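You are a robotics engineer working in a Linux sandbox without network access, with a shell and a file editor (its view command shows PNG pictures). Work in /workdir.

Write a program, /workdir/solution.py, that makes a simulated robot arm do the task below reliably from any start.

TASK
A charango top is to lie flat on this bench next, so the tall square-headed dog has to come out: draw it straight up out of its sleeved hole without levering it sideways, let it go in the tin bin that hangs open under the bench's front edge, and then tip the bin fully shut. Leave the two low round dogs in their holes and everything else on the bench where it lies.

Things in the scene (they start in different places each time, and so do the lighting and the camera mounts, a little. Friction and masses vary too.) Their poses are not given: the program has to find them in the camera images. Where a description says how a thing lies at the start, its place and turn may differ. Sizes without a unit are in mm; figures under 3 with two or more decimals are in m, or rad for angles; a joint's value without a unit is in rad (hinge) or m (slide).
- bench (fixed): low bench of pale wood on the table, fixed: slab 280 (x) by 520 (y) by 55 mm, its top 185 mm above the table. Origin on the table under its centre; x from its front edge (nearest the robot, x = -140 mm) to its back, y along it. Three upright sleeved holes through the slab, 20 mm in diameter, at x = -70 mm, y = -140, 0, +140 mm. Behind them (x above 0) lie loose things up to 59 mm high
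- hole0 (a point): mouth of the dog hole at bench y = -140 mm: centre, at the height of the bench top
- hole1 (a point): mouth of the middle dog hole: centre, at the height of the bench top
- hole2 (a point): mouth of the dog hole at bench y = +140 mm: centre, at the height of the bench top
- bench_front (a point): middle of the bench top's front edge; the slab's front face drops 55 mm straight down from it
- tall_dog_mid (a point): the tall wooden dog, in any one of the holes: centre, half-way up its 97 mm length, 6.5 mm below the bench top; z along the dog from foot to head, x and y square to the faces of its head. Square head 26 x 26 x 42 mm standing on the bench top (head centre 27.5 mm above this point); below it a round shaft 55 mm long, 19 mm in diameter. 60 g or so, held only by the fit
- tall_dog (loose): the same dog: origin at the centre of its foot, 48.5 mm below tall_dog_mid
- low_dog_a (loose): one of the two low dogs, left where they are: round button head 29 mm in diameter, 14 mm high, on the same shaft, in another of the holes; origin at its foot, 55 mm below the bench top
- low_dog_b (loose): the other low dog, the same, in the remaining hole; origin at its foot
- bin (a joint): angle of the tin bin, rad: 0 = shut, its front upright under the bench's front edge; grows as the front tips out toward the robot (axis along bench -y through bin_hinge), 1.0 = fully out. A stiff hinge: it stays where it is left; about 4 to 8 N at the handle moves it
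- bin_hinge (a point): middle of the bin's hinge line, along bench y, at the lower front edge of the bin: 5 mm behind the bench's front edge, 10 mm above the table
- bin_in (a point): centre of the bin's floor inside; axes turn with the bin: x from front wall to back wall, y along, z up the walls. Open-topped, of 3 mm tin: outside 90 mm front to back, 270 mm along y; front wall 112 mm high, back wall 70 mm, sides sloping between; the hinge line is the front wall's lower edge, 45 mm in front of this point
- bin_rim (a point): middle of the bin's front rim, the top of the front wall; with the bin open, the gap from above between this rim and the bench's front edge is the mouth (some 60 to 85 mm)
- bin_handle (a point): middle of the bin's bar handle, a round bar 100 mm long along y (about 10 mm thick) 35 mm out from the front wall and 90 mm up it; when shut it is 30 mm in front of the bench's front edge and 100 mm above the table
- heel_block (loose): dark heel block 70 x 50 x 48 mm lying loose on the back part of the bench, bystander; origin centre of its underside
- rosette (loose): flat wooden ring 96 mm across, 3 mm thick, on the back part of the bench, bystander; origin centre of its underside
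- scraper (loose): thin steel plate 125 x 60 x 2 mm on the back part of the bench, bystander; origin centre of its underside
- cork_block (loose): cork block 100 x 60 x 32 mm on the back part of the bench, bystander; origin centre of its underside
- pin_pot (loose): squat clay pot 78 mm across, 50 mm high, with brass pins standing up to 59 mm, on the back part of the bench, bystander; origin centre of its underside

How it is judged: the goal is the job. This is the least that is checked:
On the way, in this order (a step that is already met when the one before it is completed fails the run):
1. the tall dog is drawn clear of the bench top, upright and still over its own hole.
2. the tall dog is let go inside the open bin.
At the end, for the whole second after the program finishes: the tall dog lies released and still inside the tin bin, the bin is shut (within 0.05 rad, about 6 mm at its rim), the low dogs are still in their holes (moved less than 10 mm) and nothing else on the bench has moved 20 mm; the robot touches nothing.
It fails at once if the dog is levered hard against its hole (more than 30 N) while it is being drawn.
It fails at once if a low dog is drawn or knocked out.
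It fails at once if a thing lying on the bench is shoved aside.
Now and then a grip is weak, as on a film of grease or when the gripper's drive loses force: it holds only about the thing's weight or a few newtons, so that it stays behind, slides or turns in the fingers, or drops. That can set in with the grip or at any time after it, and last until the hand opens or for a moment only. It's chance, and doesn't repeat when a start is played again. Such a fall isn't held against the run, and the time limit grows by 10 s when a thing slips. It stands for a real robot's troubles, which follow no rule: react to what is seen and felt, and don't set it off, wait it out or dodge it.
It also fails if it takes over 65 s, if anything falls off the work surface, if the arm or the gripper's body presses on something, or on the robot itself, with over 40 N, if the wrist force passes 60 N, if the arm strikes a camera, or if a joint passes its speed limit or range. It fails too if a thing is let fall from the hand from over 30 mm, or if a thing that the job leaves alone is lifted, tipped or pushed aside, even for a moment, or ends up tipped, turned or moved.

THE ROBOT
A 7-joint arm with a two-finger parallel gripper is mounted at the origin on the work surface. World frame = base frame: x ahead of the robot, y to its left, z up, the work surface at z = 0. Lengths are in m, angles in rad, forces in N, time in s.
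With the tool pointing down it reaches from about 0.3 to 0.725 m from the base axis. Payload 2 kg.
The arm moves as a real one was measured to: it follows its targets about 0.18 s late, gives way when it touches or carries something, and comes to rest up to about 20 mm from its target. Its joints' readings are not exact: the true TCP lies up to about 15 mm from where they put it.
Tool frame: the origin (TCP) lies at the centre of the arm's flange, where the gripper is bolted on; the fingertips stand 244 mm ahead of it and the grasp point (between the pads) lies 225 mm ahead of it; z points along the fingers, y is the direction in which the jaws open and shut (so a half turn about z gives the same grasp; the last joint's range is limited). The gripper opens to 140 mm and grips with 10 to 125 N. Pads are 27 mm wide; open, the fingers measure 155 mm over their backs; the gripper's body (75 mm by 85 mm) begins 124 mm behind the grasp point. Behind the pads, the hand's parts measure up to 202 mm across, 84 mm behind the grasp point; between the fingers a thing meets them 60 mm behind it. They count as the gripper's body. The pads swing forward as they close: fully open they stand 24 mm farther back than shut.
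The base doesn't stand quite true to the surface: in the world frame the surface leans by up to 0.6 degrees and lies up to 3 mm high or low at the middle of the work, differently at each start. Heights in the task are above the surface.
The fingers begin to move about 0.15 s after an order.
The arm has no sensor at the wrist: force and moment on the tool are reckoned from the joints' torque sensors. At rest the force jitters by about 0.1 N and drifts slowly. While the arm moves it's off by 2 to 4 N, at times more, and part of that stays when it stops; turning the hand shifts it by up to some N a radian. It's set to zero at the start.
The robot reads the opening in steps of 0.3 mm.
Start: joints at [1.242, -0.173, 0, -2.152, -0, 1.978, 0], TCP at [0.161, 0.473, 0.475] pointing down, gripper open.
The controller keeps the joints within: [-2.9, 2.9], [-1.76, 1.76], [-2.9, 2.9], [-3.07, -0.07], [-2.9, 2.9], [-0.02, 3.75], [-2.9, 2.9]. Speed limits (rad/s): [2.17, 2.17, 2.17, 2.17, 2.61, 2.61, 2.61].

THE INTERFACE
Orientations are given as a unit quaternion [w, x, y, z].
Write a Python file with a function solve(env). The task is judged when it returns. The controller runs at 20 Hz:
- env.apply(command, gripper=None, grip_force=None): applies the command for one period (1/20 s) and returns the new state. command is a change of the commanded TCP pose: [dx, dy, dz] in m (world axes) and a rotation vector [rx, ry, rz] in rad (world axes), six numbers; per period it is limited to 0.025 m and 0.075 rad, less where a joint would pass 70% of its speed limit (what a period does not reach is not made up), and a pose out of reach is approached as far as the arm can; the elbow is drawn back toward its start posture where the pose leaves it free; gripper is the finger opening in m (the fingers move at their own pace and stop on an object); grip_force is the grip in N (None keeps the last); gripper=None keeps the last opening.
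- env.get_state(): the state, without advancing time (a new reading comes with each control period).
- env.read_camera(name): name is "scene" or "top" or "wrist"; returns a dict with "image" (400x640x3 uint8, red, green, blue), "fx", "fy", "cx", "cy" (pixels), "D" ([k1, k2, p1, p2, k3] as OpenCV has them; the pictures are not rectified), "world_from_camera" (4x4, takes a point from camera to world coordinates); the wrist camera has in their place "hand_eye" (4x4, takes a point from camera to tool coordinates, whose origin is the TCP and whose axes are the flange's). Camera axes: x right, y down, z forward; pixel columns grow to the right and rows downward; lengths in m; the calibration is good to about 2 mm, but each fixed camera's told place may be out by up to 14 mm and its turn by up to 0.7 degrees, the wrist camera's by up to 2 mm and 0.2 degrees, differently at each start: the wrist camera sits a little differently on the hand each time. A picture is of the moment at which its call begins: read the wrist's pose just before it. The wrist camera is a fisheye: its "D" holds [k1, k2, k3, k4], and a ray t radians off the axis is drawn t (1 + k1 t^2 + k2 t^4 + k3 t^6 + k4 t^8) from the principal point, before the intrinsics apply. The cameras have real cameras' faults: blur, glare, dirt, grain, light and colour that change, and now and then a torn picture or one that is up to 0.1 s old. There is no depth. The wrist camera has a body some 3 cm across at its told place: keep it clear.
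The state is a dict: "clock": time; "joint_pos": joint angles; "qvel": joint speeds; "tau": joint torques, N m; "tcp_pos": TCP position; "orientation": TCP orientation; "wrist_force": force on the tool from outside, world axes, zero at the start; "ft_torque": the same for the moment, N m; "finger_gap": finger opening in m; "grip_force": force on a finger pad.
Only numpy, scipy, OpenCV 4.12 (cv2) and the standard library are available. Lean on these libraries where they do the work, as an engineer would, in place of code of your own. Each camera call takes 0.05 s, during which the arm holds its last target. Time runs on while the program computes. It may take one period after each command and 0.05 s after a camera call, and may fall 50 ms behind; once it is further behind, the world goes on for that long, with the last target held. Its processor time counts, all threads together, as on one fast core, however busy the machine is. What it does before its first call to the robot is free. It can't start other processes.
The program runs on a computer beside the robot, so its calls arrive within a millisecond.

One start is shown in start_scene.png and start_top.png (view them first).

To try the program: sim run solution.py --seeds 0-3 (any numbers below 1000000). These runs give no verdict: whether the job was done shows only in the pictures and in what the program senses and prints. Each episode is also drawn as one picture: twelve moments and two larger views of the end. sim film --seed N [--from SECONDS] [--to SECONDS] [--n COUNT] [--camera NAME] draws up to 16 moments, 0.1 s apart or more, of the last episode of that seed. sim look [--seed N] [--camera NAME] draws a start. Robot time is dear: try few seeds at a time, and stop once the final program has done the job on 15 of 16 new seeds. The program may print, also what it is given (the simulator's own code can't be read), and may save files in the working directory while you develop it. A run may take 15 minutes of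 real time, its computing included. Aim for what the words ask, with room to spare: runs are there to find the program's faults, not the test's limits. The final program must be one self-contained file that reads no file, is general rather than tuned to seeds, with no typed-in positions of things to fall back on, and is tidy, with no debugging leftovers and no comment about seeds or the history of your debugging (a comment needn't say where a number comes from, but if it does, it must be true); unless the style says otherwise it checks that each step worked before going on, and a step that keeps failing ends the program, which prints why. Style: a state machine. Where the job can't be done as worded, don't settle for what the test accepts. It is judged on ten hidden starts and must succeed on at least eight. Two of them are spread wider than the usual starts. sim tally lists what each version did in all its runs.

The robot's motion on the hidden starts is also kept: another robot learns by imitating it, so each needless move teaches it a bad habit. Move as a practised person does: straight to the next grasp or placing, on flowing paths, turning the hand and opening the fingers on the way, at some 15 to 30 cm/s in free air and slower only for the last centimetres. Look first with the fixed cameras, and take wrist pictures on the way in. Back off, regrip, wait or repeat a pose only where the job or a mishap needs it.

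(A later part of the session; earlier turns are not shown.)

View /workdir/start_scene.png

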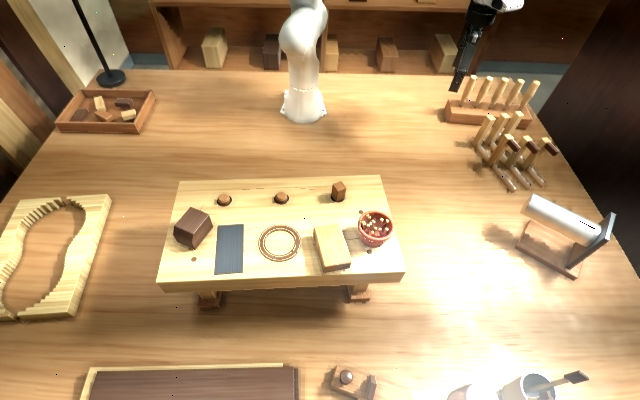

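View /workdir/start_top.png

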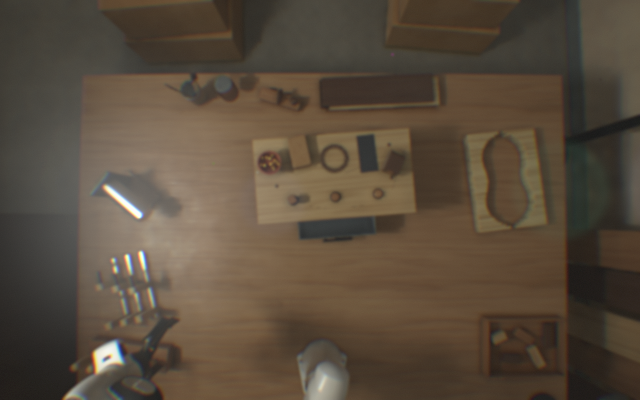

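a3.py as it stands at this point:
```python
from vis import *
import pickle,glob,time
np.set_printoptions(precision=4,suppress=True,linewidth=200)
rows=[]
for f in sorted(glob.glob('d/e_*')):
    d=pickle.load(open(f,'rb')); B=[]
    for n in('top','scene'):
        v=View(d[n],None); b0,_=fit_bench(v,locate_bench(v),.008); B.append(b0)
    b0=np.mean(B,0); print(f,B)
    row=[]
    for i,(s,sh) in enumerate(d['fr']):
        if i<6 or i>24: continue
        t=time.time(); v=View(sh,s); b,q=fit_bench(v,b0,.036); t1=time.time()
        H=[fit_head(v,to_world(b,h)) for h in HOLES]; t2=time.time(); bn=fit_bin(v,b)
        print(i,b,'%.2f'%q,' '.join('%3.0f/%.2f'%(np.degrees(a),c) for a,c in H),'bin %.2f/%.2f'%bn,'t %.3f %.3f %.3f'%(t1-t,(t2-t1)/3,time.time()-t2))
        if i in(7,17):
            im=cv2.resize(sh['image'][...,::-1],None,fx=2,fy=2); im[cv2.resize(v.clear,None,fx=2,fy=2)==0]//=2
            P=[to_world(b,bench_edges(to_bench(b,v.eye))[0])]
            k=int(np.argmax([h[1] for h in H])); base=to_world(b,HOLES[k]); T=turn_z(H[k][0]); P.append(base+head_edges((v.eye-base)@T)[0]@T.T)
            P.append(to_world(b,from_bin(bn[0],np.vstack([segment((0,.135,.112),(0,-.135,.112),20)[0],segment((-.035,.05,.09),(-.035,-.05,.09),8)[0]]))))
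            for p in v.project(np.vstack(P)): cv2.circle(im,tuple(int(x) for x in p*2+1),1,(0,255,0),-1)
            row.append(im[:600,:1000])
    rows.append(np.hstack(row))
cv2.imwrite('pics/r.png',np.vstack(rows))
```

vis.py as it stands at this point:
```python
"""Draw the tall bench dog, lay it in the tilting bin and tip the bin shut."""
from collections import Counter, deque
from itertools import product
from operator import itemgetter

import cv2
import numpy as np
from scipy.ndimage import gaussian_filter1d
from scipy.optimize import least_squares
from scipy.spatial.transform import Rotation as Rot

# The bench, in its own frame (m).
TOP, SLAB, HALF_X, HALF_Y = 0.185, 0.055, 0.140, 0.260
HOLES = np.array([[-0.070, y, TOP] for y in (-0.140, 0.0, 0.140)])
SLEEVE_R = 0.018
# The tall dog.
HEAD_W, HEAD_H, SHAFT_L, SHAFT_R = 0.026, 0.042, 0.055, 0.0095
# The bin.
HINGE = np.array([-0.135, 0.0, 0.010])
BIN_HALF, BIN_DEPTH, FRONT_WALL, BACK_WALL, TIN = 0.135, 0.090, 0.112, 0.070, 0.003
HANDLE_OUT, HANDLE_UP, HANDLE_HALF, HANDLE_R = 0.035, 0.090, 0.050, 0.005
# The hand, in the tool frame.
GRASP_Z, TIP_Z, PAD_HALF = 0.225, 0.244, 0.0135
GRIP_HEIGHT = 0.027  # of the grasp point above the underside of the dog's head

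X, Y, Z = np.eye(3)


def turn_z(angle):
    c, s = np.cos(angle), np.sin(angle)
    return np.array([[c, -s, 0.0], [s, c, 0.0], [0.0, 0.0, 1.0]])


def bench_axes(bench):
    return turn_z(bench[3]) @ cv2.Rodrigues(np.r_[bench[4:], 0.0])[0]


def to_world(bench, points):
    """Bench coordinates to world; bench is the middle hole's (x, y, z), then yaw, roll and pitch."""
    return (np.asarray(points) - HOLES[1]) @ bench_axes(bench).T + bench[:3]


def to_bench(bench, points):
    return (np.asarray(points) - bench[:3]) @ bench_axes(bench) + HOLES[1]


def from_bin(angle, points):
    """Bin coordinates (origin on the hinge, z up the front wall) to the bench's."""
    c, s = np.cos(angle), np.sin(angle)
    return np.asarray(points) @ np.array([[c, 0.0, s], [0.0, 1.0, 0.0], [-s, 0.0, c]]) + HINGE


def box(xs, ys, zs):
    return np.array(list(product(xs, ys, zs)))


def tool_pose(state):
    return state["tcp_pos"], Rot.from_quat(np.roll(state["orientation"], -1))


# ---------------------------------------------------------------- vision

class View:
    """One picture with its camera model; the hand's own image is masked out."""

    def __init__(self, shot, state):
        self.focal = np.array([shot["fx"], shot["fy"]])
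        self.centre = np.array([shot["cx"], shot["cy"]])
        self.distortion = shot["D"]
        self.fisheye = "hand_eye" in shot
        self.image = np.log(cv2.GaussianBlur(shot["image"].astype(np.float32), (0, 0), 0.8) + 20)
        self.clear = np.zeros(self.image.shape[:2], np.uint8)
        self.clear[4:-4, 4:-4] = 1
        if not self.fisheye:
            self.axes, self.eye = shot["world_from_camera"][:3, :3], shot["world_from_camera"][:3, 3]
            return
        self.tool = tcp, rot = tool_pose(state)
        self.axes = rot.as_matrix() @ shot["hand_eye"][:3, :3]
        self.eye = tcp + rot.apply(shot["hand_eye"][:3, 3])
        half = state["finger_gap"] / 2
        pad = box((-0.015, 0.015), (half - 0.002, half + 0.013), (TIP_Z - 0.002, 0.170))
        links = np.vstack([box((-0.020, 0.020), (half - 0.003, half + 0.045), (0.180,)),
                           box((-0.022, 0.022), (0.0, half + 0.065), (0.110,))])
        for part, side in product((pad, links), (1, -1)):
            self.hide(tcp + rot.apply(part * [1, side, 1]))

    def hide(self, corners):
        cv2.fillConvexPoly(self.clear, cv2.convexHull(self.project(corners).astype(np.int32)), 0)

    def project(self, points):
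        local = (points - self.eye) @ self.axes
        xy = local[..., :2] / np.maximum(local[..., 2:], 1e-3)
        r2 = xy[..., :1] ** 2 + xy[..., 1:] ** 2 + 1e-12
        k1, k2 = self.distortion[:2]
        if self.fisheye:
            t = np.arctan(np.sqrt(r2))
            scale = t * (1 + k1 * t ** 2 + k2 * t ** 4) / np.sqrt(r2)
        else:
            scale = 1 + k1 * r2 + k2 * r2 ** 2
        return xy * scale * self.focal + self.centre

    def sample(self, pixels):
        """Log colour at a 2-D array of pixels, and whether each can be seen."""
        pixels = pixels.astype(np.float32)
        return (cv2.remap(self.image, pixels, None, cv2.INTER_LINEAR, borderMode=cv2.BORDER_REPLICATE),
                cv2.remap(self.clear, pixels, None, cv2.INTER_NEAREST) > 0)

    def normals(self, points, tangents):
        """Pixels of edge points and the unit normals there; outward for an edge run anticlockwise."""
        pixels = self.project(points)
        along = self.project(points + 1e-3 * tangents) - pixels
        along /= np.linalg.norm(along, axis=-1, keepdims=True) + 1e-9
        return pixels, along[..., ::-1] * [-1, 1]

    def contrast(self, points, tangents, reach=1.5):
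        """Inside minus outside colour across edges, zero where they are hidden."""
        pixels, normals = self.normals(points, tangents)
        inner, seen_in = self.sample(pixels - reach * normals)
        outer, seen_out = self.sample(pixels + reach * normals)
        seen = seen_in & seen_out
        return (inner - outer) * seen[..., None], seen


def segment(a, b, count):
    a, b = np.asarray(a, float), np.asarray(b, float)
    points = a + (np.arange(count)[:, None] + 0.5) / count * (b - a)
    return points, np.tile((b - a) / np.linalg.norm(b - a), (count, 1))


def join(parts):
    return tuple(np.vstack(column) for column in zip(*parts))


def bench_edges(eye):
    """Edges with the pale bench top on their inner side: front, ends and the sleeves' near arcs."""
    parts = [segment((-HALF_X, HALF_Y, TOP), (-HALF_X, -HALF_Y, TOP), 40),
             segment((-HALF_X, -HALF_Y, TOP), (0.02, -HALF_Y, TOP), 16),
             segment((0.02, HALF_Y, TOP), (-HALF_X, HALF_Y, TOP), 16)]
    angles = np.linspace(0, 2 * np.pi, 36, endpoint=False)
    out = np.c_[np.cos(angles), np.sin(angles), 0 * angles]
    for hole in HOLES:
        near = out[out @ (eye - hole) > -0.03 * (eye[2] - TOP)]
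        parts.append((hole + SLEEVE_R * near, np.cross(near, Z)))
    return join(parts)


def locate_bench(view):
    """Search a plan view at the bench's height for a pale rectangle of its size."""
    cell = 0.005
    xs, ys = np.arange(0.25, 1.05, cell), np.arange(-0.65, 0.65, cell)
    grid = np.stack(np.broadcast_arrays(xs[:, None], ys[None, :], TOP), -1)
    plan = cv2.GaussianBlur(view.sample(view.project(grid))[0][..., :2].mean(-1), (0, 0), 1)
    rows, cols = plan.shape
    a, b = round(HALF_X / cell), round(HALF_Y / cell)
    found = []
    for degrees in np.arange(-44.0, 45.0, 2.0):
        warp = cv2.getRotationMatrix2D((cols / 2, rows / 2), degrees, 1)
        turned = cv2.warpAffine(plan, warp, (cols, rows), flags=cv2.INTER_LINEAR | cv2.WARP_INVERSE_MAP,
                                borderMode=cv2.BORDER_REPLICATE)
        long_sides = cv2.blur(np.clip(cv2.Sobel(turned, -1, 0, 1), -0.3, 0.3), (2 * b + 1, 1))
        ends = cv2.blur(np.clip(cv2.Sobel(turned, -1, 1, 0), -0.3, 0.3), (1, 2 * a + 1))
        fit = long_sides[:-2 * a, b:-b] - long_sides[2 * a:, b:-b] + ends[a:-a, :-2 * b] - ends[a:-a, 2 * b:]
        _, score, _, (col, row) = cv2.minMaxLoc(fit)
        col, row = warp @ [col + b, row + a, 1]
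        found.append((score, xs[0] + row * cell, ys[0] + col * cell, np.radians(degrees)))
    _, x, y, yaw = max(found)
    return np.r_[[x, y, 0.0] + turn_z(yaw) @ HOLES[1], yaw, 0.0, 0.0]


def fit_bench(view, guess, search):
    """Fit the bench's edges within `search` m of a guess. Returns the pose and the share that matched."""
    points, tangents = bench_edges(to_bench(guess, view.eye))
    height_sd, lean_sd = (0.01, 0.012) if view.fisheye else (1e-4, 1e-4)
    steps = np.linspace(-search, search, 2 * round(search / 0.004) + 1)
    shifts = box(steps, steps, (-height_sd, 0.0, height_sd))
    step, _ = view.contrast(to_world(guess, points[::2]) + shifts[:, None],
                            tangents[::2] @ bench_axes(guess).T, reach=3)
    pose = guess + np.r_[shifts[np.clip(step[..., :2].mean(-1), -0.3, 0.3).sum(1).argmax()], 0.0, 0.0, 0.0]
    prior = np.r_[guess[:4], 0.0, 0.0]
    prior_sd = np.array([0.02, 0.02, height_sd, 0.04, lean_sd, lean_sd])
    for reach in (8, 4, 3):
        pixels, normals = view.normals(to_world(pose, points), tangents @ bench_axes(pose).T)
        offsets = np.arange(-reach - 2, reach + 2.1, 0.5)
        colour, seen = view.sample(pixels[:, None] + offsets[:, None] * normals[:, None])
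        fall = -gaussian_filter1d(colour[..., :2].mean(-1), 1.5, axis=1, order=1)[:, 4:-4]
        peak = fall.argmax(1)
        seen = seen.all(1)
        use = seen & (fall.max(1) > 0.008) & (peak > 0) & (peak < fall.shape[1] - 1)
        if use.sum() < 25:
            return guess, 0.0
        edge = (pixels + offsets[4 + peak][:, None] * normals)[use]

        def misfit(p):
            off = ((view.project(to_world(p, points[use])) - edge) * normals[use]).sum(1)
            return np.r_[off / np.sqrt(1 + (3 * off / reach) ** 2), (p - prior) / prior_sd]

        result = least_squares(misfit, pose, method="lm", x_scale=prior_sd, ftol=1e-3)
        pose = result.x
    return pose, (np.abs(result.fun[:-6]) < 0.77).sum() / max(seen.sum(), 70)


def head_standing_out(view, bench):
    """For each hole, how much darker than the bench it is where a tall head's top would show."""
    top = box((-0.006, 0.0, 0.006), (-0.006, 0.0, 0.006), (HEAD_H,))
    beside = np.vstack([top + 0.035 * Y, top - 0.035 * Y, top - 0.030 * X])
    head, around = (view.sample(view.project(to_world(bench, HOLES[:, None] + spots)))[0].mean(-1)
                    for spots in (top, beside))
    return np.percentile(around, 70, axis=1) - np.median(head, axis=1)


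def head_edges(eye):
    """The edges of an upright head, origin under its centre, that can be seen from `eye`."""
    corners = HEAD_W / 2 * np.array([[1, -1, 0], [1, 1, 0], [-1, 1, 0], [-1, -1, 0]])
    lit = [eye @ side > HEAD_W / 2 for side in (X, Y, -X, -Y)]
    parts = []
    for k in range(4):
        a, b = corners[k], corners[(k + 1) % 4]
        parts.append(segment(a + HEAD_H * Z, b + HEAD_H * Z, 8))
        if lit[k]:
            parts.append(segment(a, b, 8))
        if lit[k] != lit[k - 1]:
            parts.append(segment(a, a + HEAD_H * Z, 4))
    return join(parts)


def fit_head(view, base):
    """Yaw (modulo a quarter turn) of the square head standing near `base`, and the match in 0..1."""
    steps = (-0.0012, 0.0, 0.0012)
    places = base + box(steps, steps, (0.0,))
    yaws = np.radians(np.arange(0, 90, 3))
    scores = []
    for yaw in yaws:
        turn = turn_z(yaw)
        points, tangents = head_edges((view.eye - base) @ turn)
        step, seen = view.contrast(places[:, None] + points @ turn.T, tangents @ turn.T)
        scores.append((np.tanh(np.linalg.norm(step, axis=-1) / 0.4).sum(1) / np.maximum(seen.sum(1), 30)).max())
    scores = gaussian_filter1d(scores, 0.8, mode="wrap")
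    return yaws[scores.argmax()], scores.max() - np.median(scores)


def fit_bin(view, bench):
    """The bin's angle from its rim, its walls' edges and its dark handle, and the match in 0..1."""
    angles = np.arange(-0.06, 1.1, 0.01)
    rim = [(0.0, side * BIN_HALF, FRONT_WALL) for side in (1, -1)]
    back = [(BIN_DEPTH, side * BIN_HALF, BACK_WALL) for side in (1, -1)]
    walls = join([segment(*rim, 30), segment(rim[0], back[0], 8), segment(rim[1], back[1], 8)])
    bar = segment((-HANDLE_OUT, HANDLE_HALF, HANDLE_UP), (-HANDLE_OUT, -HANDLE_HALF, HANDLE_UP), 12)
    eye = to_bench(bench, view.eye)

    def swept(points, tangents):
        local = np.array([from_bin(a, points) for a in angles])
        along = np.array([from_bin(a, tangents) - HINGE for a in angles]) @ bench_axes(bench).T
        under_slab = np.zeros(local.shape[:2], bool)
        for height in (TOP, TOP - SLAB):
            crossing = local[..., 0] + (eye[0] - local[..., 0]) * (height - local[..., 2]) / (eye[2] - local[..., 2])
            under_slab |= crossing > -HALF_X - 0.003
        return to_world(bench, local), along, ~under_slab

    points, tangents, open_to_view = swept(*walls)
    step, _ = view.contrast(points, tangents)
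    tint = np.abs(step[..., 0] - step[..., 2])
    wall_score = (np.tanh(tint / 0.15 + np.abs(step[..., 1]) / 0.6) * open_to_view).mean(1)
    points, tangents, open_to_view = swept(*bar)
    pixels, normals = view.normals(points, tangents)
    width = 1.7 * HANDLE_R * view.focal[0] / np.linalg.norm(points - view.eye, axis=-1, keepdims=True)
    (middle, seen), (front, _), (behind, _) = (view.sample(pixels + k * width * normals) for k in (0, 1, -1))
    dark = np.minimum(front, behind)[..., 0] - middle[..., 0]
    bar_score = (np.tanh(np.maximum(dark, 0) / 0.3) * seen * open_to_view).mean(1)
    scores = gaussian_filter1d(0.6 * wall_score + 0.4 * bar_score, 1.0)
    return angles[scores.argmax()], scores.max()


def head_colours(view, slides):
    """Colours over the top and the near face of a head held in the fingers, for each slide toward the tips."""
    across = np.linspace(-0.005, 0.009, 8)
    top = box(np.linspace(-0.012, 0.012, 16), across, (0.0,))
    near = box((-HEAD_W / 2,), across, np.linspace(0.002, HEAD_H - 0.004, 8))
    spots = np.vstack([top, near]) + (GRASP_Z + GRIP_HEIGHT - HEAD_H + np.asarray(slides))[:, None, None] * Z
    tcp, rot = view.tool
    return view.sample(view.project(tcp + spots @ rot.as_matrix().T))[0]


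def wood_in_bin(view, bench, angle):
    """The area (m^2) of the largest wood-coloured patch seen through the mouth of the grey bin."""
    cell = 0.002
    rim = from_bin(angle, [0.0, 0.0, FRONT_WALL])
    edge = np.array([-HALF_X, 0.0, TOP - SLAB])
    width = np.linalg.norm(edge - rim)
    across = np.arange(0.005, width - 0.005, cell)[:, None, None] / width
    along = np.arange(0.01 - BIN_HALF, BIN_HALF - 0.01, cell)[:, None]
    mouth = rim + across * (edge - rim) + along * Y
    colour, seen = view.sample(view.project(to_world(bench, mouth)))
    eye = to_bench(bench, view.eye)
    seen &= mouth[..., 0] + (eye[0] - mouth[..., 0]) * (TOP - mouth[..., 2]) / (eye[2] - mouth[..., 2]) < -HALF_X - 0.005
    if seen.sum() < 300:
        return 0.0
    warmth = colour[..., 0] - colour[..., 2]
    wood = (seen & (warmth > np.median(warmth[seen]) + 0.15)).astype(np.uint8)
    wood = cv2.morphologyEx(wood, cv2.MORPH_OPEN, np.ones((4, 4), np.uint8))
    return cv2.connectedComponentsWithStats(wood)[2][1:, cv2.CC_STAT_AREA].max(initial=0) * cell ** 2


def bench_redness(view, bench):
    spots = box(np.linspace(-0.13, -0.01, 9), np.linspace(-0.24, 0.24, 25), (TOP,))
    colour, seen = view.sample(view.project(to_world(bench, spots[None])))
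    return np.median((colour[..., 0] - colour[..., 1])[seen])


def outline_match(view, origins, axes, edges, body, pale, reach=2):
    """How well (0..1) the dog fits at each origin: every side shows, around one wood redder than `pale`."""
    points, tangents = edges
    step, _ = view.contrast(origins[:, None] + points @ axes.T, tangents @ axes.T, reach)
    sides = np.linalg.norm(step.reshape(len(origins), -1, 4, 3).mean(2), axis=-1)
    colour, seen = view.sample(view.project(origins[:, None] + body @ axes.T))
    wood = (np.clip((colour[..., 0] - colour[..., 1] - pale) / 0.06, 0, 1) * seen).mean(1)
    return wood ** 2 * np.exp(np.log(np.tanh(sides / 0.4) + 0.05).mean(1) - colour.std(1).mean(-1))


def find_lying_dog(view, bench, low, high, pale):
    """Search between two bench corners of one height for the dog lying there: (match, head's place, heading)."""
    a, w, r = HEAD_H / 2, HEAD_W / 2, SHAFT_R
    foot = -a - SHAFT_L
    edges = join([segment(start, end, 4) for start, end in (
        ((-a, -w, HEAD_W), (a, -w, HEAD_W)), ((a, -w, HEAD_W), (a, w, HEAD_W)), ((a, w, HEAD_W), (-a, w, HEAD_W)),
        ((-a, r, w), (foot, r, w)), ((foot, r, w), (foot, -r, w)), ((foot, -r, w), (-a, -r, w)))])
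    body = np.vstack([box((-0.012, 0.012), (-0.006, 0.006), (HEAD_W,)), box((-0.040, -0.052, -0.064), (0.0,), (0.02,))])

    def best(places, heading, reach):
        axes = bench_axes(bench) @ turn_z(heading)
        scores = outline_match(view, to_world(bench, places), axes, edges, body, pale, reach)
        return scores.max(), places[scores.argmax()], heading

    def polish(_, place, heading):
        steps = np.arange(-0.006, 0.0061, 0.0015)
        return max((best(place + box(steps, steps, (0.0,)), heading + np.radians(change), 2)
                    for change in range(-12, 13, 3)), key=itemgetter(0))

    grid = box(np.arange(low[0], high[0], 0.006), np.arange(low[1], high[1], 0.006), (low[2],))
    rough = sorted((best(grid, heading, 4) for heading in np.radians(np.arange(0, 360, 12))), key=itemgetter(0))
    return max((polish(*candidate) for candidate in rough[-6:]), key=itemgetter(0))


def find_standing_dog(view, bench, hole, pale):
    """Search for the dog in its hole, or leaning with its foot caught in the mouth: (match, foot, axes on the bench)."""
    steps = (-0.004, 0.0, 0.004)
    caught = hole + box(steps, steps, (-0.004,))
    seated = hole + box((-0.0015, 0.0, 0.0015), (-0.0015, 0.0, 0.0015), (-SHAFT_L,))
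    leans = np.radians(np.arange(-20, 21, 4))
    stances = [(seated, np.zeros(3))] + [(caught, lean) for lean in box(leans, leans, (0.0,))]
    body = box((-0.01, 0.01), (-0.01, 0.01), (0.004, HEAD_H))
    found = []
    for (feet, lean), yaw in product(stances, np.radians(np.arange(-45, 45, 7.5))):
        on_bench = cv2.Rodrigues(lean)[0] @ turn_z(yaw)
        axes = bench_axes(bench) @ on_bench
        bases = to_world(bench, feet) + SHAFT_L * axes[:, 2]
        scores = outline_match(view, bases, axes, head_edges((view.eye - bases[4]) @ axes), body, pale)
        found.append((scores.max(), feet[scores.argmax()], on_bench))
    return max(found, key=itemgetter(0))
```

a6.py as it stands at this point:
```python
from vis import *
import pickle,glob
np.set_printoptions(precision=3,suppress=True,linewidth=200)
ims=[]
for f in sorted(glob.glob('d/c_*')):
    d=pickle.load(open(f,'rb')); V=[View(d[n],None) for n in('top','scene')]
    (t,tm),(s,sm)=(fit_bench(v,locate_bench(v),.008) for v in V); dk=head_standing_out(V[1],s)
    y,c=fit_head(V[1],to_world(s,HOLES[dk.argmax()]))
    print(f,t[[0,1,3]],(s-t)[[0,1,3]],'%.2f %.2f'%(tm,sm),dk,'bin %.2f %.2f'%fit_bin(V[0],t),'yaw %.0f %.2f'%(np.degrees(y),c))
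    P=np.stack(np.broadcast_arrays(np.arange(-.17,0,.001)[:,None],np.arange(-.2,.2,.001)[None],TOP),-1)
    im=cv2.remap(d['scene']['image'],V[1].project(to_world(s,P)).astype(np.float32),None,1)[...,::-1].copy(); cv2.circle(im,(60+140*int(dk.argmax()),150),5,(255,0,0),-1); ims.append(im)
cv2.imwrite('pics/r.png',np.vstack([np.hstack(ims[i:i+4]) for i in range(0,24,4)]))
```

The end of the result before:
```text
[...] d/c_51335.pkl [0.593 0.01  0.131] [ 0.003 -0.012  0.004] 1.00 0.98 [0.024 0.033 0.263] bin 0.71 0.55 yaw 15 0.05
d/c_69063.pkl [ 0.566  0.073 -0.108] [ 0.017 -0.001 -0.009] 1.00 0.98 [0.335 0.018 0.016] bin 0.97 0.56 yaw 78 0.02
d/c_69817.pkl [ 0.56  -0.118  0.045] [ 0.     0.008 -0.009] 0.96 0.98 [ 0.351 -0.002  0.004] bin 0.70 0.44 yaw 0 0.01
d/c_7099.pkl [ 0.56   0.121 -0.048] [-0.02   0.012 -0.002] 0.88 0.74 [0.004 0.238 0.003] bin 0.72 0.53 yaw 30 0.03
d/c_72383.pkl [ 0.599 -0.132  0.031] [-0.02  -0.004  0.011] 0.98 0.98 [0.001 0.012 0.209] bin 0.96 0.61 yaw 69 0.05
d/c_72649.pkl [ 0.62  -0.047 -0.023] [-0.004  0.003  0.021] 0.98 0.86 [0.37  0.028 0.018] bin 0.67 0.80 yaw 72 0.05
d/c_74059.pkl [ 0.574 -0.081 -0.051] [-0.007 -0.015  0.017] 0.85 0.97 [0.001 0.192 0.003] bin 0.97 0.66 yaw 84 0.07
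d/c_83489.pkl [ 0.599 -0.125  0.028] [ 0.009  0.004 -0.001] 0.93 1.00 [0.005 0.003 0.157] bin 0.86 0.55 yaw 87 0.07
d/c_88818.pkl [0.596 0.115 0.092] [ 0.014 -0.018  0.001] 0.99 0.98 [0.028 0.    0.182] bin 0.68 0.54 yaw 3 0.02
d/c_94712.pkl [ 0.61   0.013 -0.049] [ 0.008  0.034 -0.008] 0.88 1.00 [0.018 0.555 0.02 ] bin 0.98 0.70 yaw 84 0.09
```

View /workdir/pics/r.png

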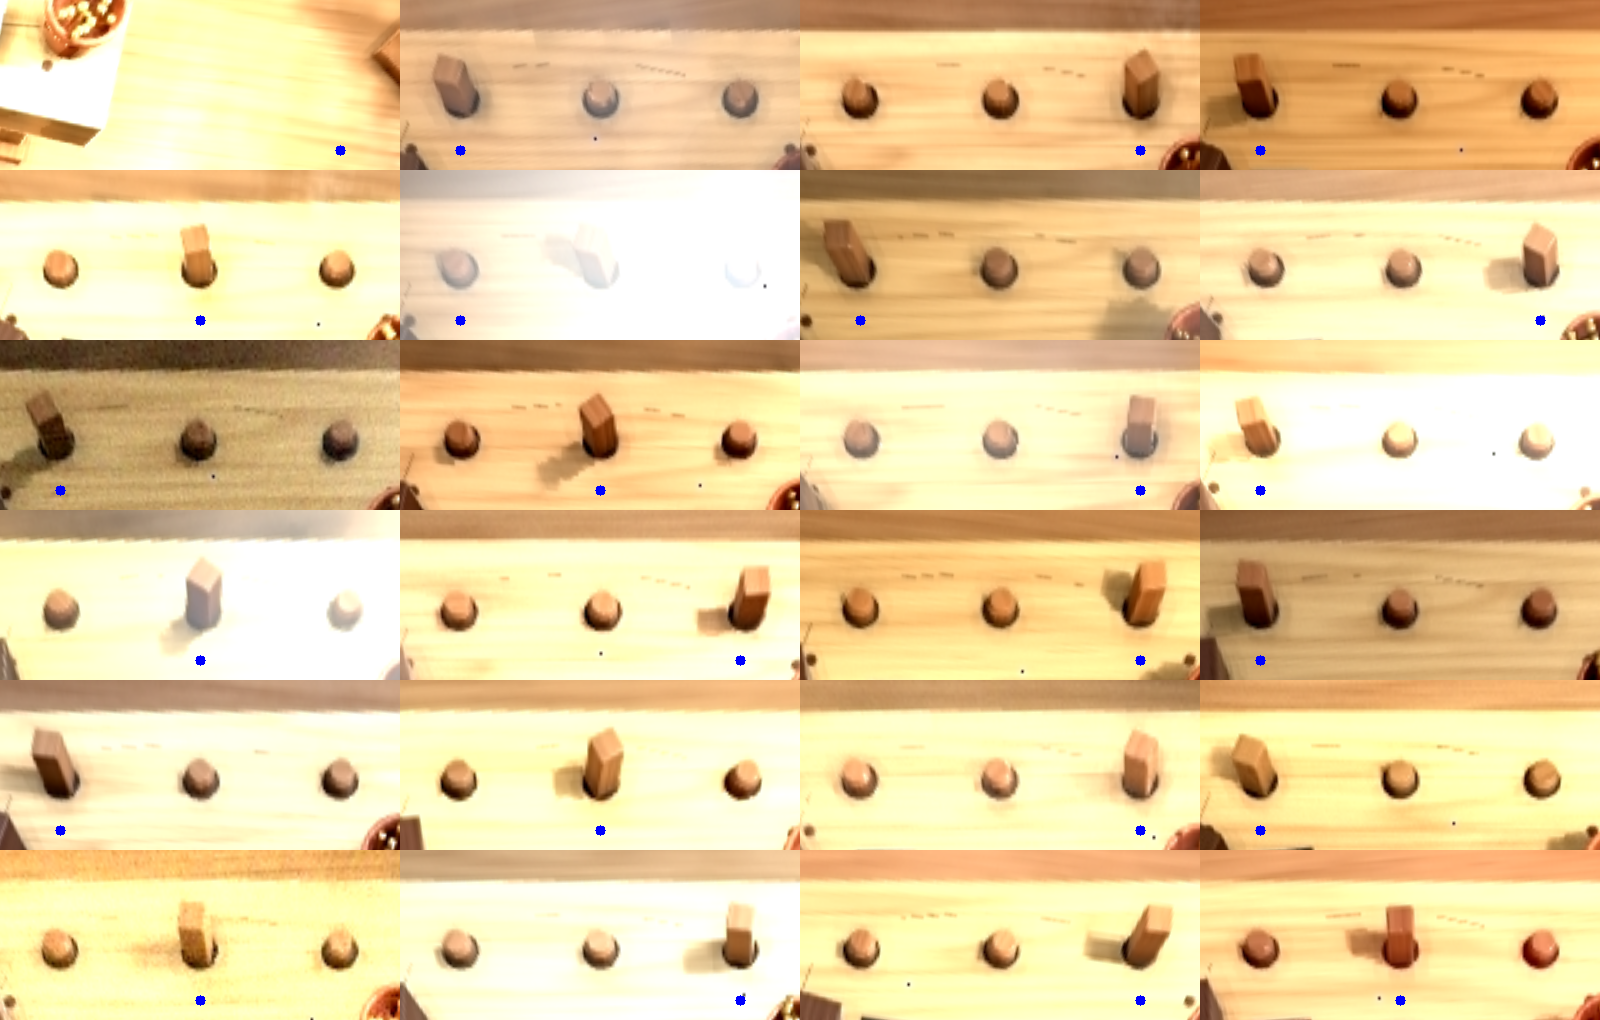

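```bash
cd /workdir; python3 - <<'E'
s=open('vis.py').read()
a=s.index('def head_standing_out'); b=s.index('def head_edges')
s=s[:a]+'''def head_standing_out(view, bench):
    """For each hole, how dark it is where a tall head would show, as a share of its sleeve's darkness."""
    head = box((-0.005, 0.0, 0.005), (-0.006, 0.0, 0.006), (HEAD_H - 0.008, HEAD_H - 0.004, HEAD_H))
    sleeve = box((0.010, 0.014), (-0.008, 0.0, 0.008), (0.0,))

    def darkness(spots):
        left, middle, right = (view.sample(view.project(to_world(bench, HOLES[:, None] + spots + side * Y)))[0]
                               for side in (-0.030, 0.0, 0.030))
        return np.median((np.maximum(left, right) - middle).mean(-1) - np.abs(left - right).mean(-1) / 2, axis=1)

    return darkness(head) / (np.maximum(darkness(sleeve), 0.0) + 0.1)


'''+s[b:]
s=s.replace("view.sample(view.project(grid))[0][..., :2].mean(-1)","view.sample(view.project(grid))[0].mean(-1)")
s=s.replace("step[..., :2].mean(-1)","step.mean(-1)").replace("colour[..., :2].mean(-1)","colour.mean(-1)")
open('vis.py','w').write(s)
E
cat > a6.py <<'E'
from vis import *
import pickle,glob
np.set_printoptions(precision=3,suppress=True,linewidth=200)
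ims=[]
for f in sorted(glob.glob('d/[cs]_*')):
    d=pickle.load(open(f,'rb')); V=[View(d[n],None) for n in('top','scene')]
    t,tm=fit_bench(V[0],locate_bench(V[0]),.008); s,sm=fit_bench(V[1],t,.044); s2,sm2=fit_bench(V[1],locate_bench(V[1]),.008); dk=head_standing_out(V[1],s)
    print(f,t[[0,1,3]],(s-t)[[0,1,3]],(s2-s)[[0,1,3]],'%.2f %.2f %.2f'%(tm,sm,sm2),dk,'bin %.2f %.2f'%fit_bin(V[0],t))
    P=np.stack(np.broadcast_arrays(np.arange(-.27,-.10,.001)[:,None],np.arange(-.2,.2,.001)[None],TOP),-1)
    im=cv2.remap(d['top']['image'],V[0].project(to_world(t,P)).astype(np.float32),None,1)[...,::-1].copy(); cv2.putText(im,'%s %.2f'%(f[4:-4],fit_bin(V[0],t)[0]),(5,20),0,.6,(0,255,0),1); ims.append(im)
cv2.imwrite('pics/r.png',np.vstack([np.hstack(ims[i:i+4]) for i in range(0,24,4)]))
E
python3 a6.py; python3 a3.py | awk '{print}' | grep -E '^(8|12|17|20) ' | cut -c1-130
```

View /workdir/pics/r.png

```text
d/c_13533.pkl [ 0.599 -0.017 -0.092] [-0.002 -0.008  0.01 ] [ 0.    -0.     0.001] 0.99 0.74 0.76 [0.    0.    0.103] bin 0.65 0.56
d/c_1400.pkl [ 0.641  0.03  -0.142] [ 0.011 -0.021 -0.008] [-0.  0. -0.] 0.89 1.00 1.00 [0.274 0.08  0.047] bin 0.64 0.69
d/c_15278.pkl [ 0.584 -0.141  0.042] [-0.008  0.016  0.005] [0.    0.    0.001] 0.99 1.00 1.00 [ 0.021 -0.01   0.23 ] bin 0.75 0.65
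d/c_18234.pkl [ 0.622 -0.026 -0.061] [-0.016 -0.008  0.015] [0.    0.    0.001] 1.00 1.00 1.00 [0.26  0.015 0.005] bin 0.62 0.69
d/c_20384.pkl [ 0.604 -0.073  0.111] [ 0.003 -0.03  -0.005] [ 0. -0.  0.] 1.00 0.84 0.80 [0.003 0.223 0.01 ] bin 0.66 0.58
d/c_26308.pkl [ 0.627 -0.126 -0.088] [-0.017 -0.01  -0.007] [-0.    -0.     0.001] 0.99 0.55 0.55 [-0.006 -0.032  0.   ] bin 0.75 0.46
d/c_32763.pkl [ 0.564 -0.176  0.059] [0.001 0.024 0.005] [-0.  0. -0.] 1.00 0.75 0.75 [0.226 0.024 0.006] bin 0.97 0.59
d/c_369.pkl [ 0.576 -0.139 -0.092] [0.023 0.008 0.008] [-0.     0.     0.001] 0.97 0.73 0.78 [-0.004 -0.002  0.209] bin 0.72 0.67
d/c_41439.pkl [ 0.603 -0.    -0.14 ] [ 0.003  0.025 -0.011] [-0.     0.001 -0.   ] 0.96 0.80 0.77 [0.211 0.008 0.008] bin 0.79 0.71
d/c_45247.pkl [ 0.632 -0.098  0.069] [ 0.018  0.009 -0.002] [-0. -0.  0.] 1.00 0.99 0.99 [0.007 0.269 0.004] bin 0.73 0.80
d/c_47301.pkl [ 0.625 -0.118  0.018] [0.012 0.021 0.001] [-0. -0.  0.] 0.99 0.98 0.99 [0.021 0.008 0.334] bin 0.71 0.58
d/c_48095.pkl [ 0.617 -0.082  0.001] [ 0.033 -0.001 -0.003] [ 0. -0.  0.] 1.00 0.68 0.68 [0.354 0.002 0.   ] bin 0.74 0.63
d/c_48937.pkl [ 0.571  0.084 -0.104] [-0.014 -0.024 -0.001] [-0.    -0.     0.002] 0.88 0.77 0.78 [0.002 0.206 0.   ] bin 0.83 0.63
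d/c_49923.pkl [ 0.625  0.025 -0.011] [-0.035 -0.023  0.019] [-0.     0.    -0.001] 1.00 0.62 0.69 [0.016 0.004 0.149] bin 0.77 0.57
d/c_51335.pkl [0.594 0.01  0.131] [ 0.003 -0.012  0.005] [-0.  0. -0.] 1.00 0.98 0.98 [0.015 0.016 0.055] bin 0.73 0.55
d/c_69063.pkl [ 0.566  0.073 -0.107] [ 0.017 -0.001 -0.009] [ 0.     0.    -0.001] 1.00 0.98 0.98 [0.23  0.014 0.008] bin 0.97 0.57
d/c_69817.pkl [ 0.56  -0.118  0.046] [ 0.     0.008 -0.009] [0. 0. 0.] 1.00 0.98 0.98 [0.234 0.001 0.003] bin 0.71 0.44
d/c_7099.pkl [ 0.56   0.121 -0.048] [-0.02   0.012 -0.004] [-0.  0. -0.] 0.95 0.75 0.75 [0.004 0.236 0.004] bin 0.72 0.53
d/c_72383.pkl [ 0.599 -0.132  0.031] [-0.02  -0.005  0.011] [ 0. -0.  0.] 0.98 0.98 0.98 [0.005 0.011 0.208] bin 0.96 0.61
d/c_72649.pkl [ 0.621 -0.047 -0.023] [-0.005  0.003  0.02 ] [-0. -0.  0.] 0.99 0.82 0.85 [0.189 0.011 0.015] bin 0.68 0.81
d/c_74059.pkl [ 0.574 -0.082 -0.05 ] [-0.007 -0.015  0.017] [-0.    -0.    -0.001] 0.99 0.97 0.97 [ 0.002  0.139 -0.001] bin 0.97 0.66
d/c_83489.pkl [ 0.599 -0.126  0.028] [ 0.009  0.004 -0.001] [ 0. -0. -0.] 0.96 1.00 1.00 [0.004 0.003 0.129] bin 0.86 0.55
d/c_88818.pkl [0.596 0.115 0.092] [ 0.013 -0.017 -0.001] [-0.  0.  0.] 0.99 0.98 0.98 [ 0.008 -0.001  0.154] bin 0.69 0.54
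d/c_94712.pkl [ 0.61   0.013 -0.05 ] [ 0.008  0.034 -0.008] [ 0. -0.  0.] 0.99 1.00 1.00 [0.007 0.434 0.009] bin 0.99 0.69
d/s_0.pkl [ 0.646 -0.021  0.023] [0.006 0.012 0.005] [-0.    -0.001  0.   ] 0.89 1.00 1.00 [0.005 0.009 0.339] bin 0.78 0.64
d/s_1.pkl [ 0.636  0.071 -0.153] [-0.027 -0.005  0.016] [0.    0.001 0.001] 0.88 0.69 0.72 [0.268 0.019 0.015] bin 0.88 0.63
d/s_2.pkl [ 0.61   0.005 -0.127] [-0.01   0.006  0.02 ] [-0.     0.     0.001] 0.91 0.87 0.89 [0.145 0.006 0.002] bin 0.76 0.67
d/s_3.pkl [0.574 0.035 0.133] [ 0.023 -0.018  0.009] [-0.     0.001 -0.   ] 1.00 0.84 0.83 [0.061 0.427 0.018] bin 0.78 0.58
d/s_4.pkl [ 0.594 -0.019 -0.139] [-0.007  0.001  0.013] [ 0.  0. -0.] 1.00 0.70 0.72 [0.007 0.268 0.003] bin 0.78 0.62
d/s_5.pkl [ 0.592  0.13  -0.077] [ 0.    -0.004  0.022] [-0. -0.  0.] 0.99 0.98 0.98 [0.116 0.009 0.012] bin 0.75 0.71
d/s_6.pkl [ 0.574 -0.148 -0.033] [0.006 0.003 0.008] [-0. -0. -0.] 0.88 1.00 1.00 [0.217 0.019 0.022] bin 0.75 0.75
d/s_7.pkl [ 0.625  0.131 -0.08 ] [-0.007  0.01   0.   ] [-0.    -0.    -0.001] 0.99 0.87 0.88 [0.015 0.015 0.359] bin 0.84 0.56
8 [ 0.6472 -0.0259  0.1884  0.0162 -0.0192 -0.0035] 1.00  15/0.02  27/0.03  66/0.19 bin 0.83/0.87 t 0.027 0.009 0.004
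12 [ 0.647  -0.0261  0.1882  0.0156 -0.0203 -0.0014] 1.00  45/0.02  27/0.03  69/0.18 bin 0.84/0.85 t 0.028 0.009 0.004
17 [ 0.6473 -0.0247  0.1868  0.018  -0.0147 -0.0019] 1.00   0/0.00  21/0.03  66/0.17 bin 0.89/0.70 t 0.027 0.009 0.004
20 [ 0.6477 -0.0248  0.1873  0.0178 -0.0199 -0.0004] 0.99  84/0.06  39/0.03  69/0.12 bin 0.83/0.15 t 0.028 0.009 0.004
8 [ 0.599  -0.0114  0.1826 -0.1305 -0.009  -0.0015] 0.96  36/0.05   9/0.06  39/0.01 bin 0.81/0.83 t 0.027 0.009 0.004
12 [ 0.5986 -0.0116  0.182  -0.132  -0.0118 -0.0013] 0.93  51/0.15  30/0.03  48/0.02 bin 0.83/0.75 t 0.026 0.009 0.004
17 [ 0.5987 -0.0103  0.1817 -0.1297 -0.0126  0.0012] 0.93  51/0.18  27/0.04  78/0.01 bin 0.83/0.71 t 0.028 0.009 0.004
20 [ 0.5985 -0.0096  0.1825 -0.1297 -0.0105  0.0003] 0.93  57/0.14   0/0.00   0/0.00 bin 0.84/0.66 t 0.027 0.009 0.004
8 [ 0.5887  0.0027  0.1859  0.1265 -0.0137  0.0011] 0.84  21/0.04  87/0.16  51/0.07 bin 0.80/0.79 t 0.032 0.014 0.005
12 [ 0.5873  0.0027  0.1859  0.1295 -0.0192  0.0075] 0.74   9/0.02   3/0.13  78/0.04 bin 0.79/0.77 t 0.028 0.009 0.004
17 [ 0.5872  0.0039  0.1855  0.1325 -0.0155  0.0082] 0.71  39/0.03   0/0.11  72/0.03 bin 0.79/0.76 t 0.033 0.009 0.004
20 [ 0.5892  0.0041  0.1847  0.1281 -0.0072  0.0007] 0.81  42/0.02   0/0.20   0/0.00 bin 0.95/0.60 t 0.029 0.011 0.007
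8 [ 0.6288  0.0566  0.1874 -0.1518 -0.0165 -0.0022] 0.90   9/0.10  15/0.07  66/0.02 bin 0.90/0.83 t 0.029 0.009 0.005
12 [ 0.6286  0.0562  0.1863 -0.1531 -0.017  -0.002 ] 0.77   6/0.13  30/0.02  48/0.01 bin 0.91/0.51 t 0.028 0.009 0.005
17 [ 0.6285  0.0577  0.1861 -0.1503 -0.0169 -0.0015] 0.83   6/0.17  30/0.04  48/0.03 bin 0.90/0.51 t 0.038 0.010 0.005
20 [ 0.6281  0.0583  0.1866 -0.1484 -0.0154 -0.0017] 0.84   6/0.21   0/0.00   0/0.00 bin 0.89/0.51 t 0.027 0.009 0.005
```

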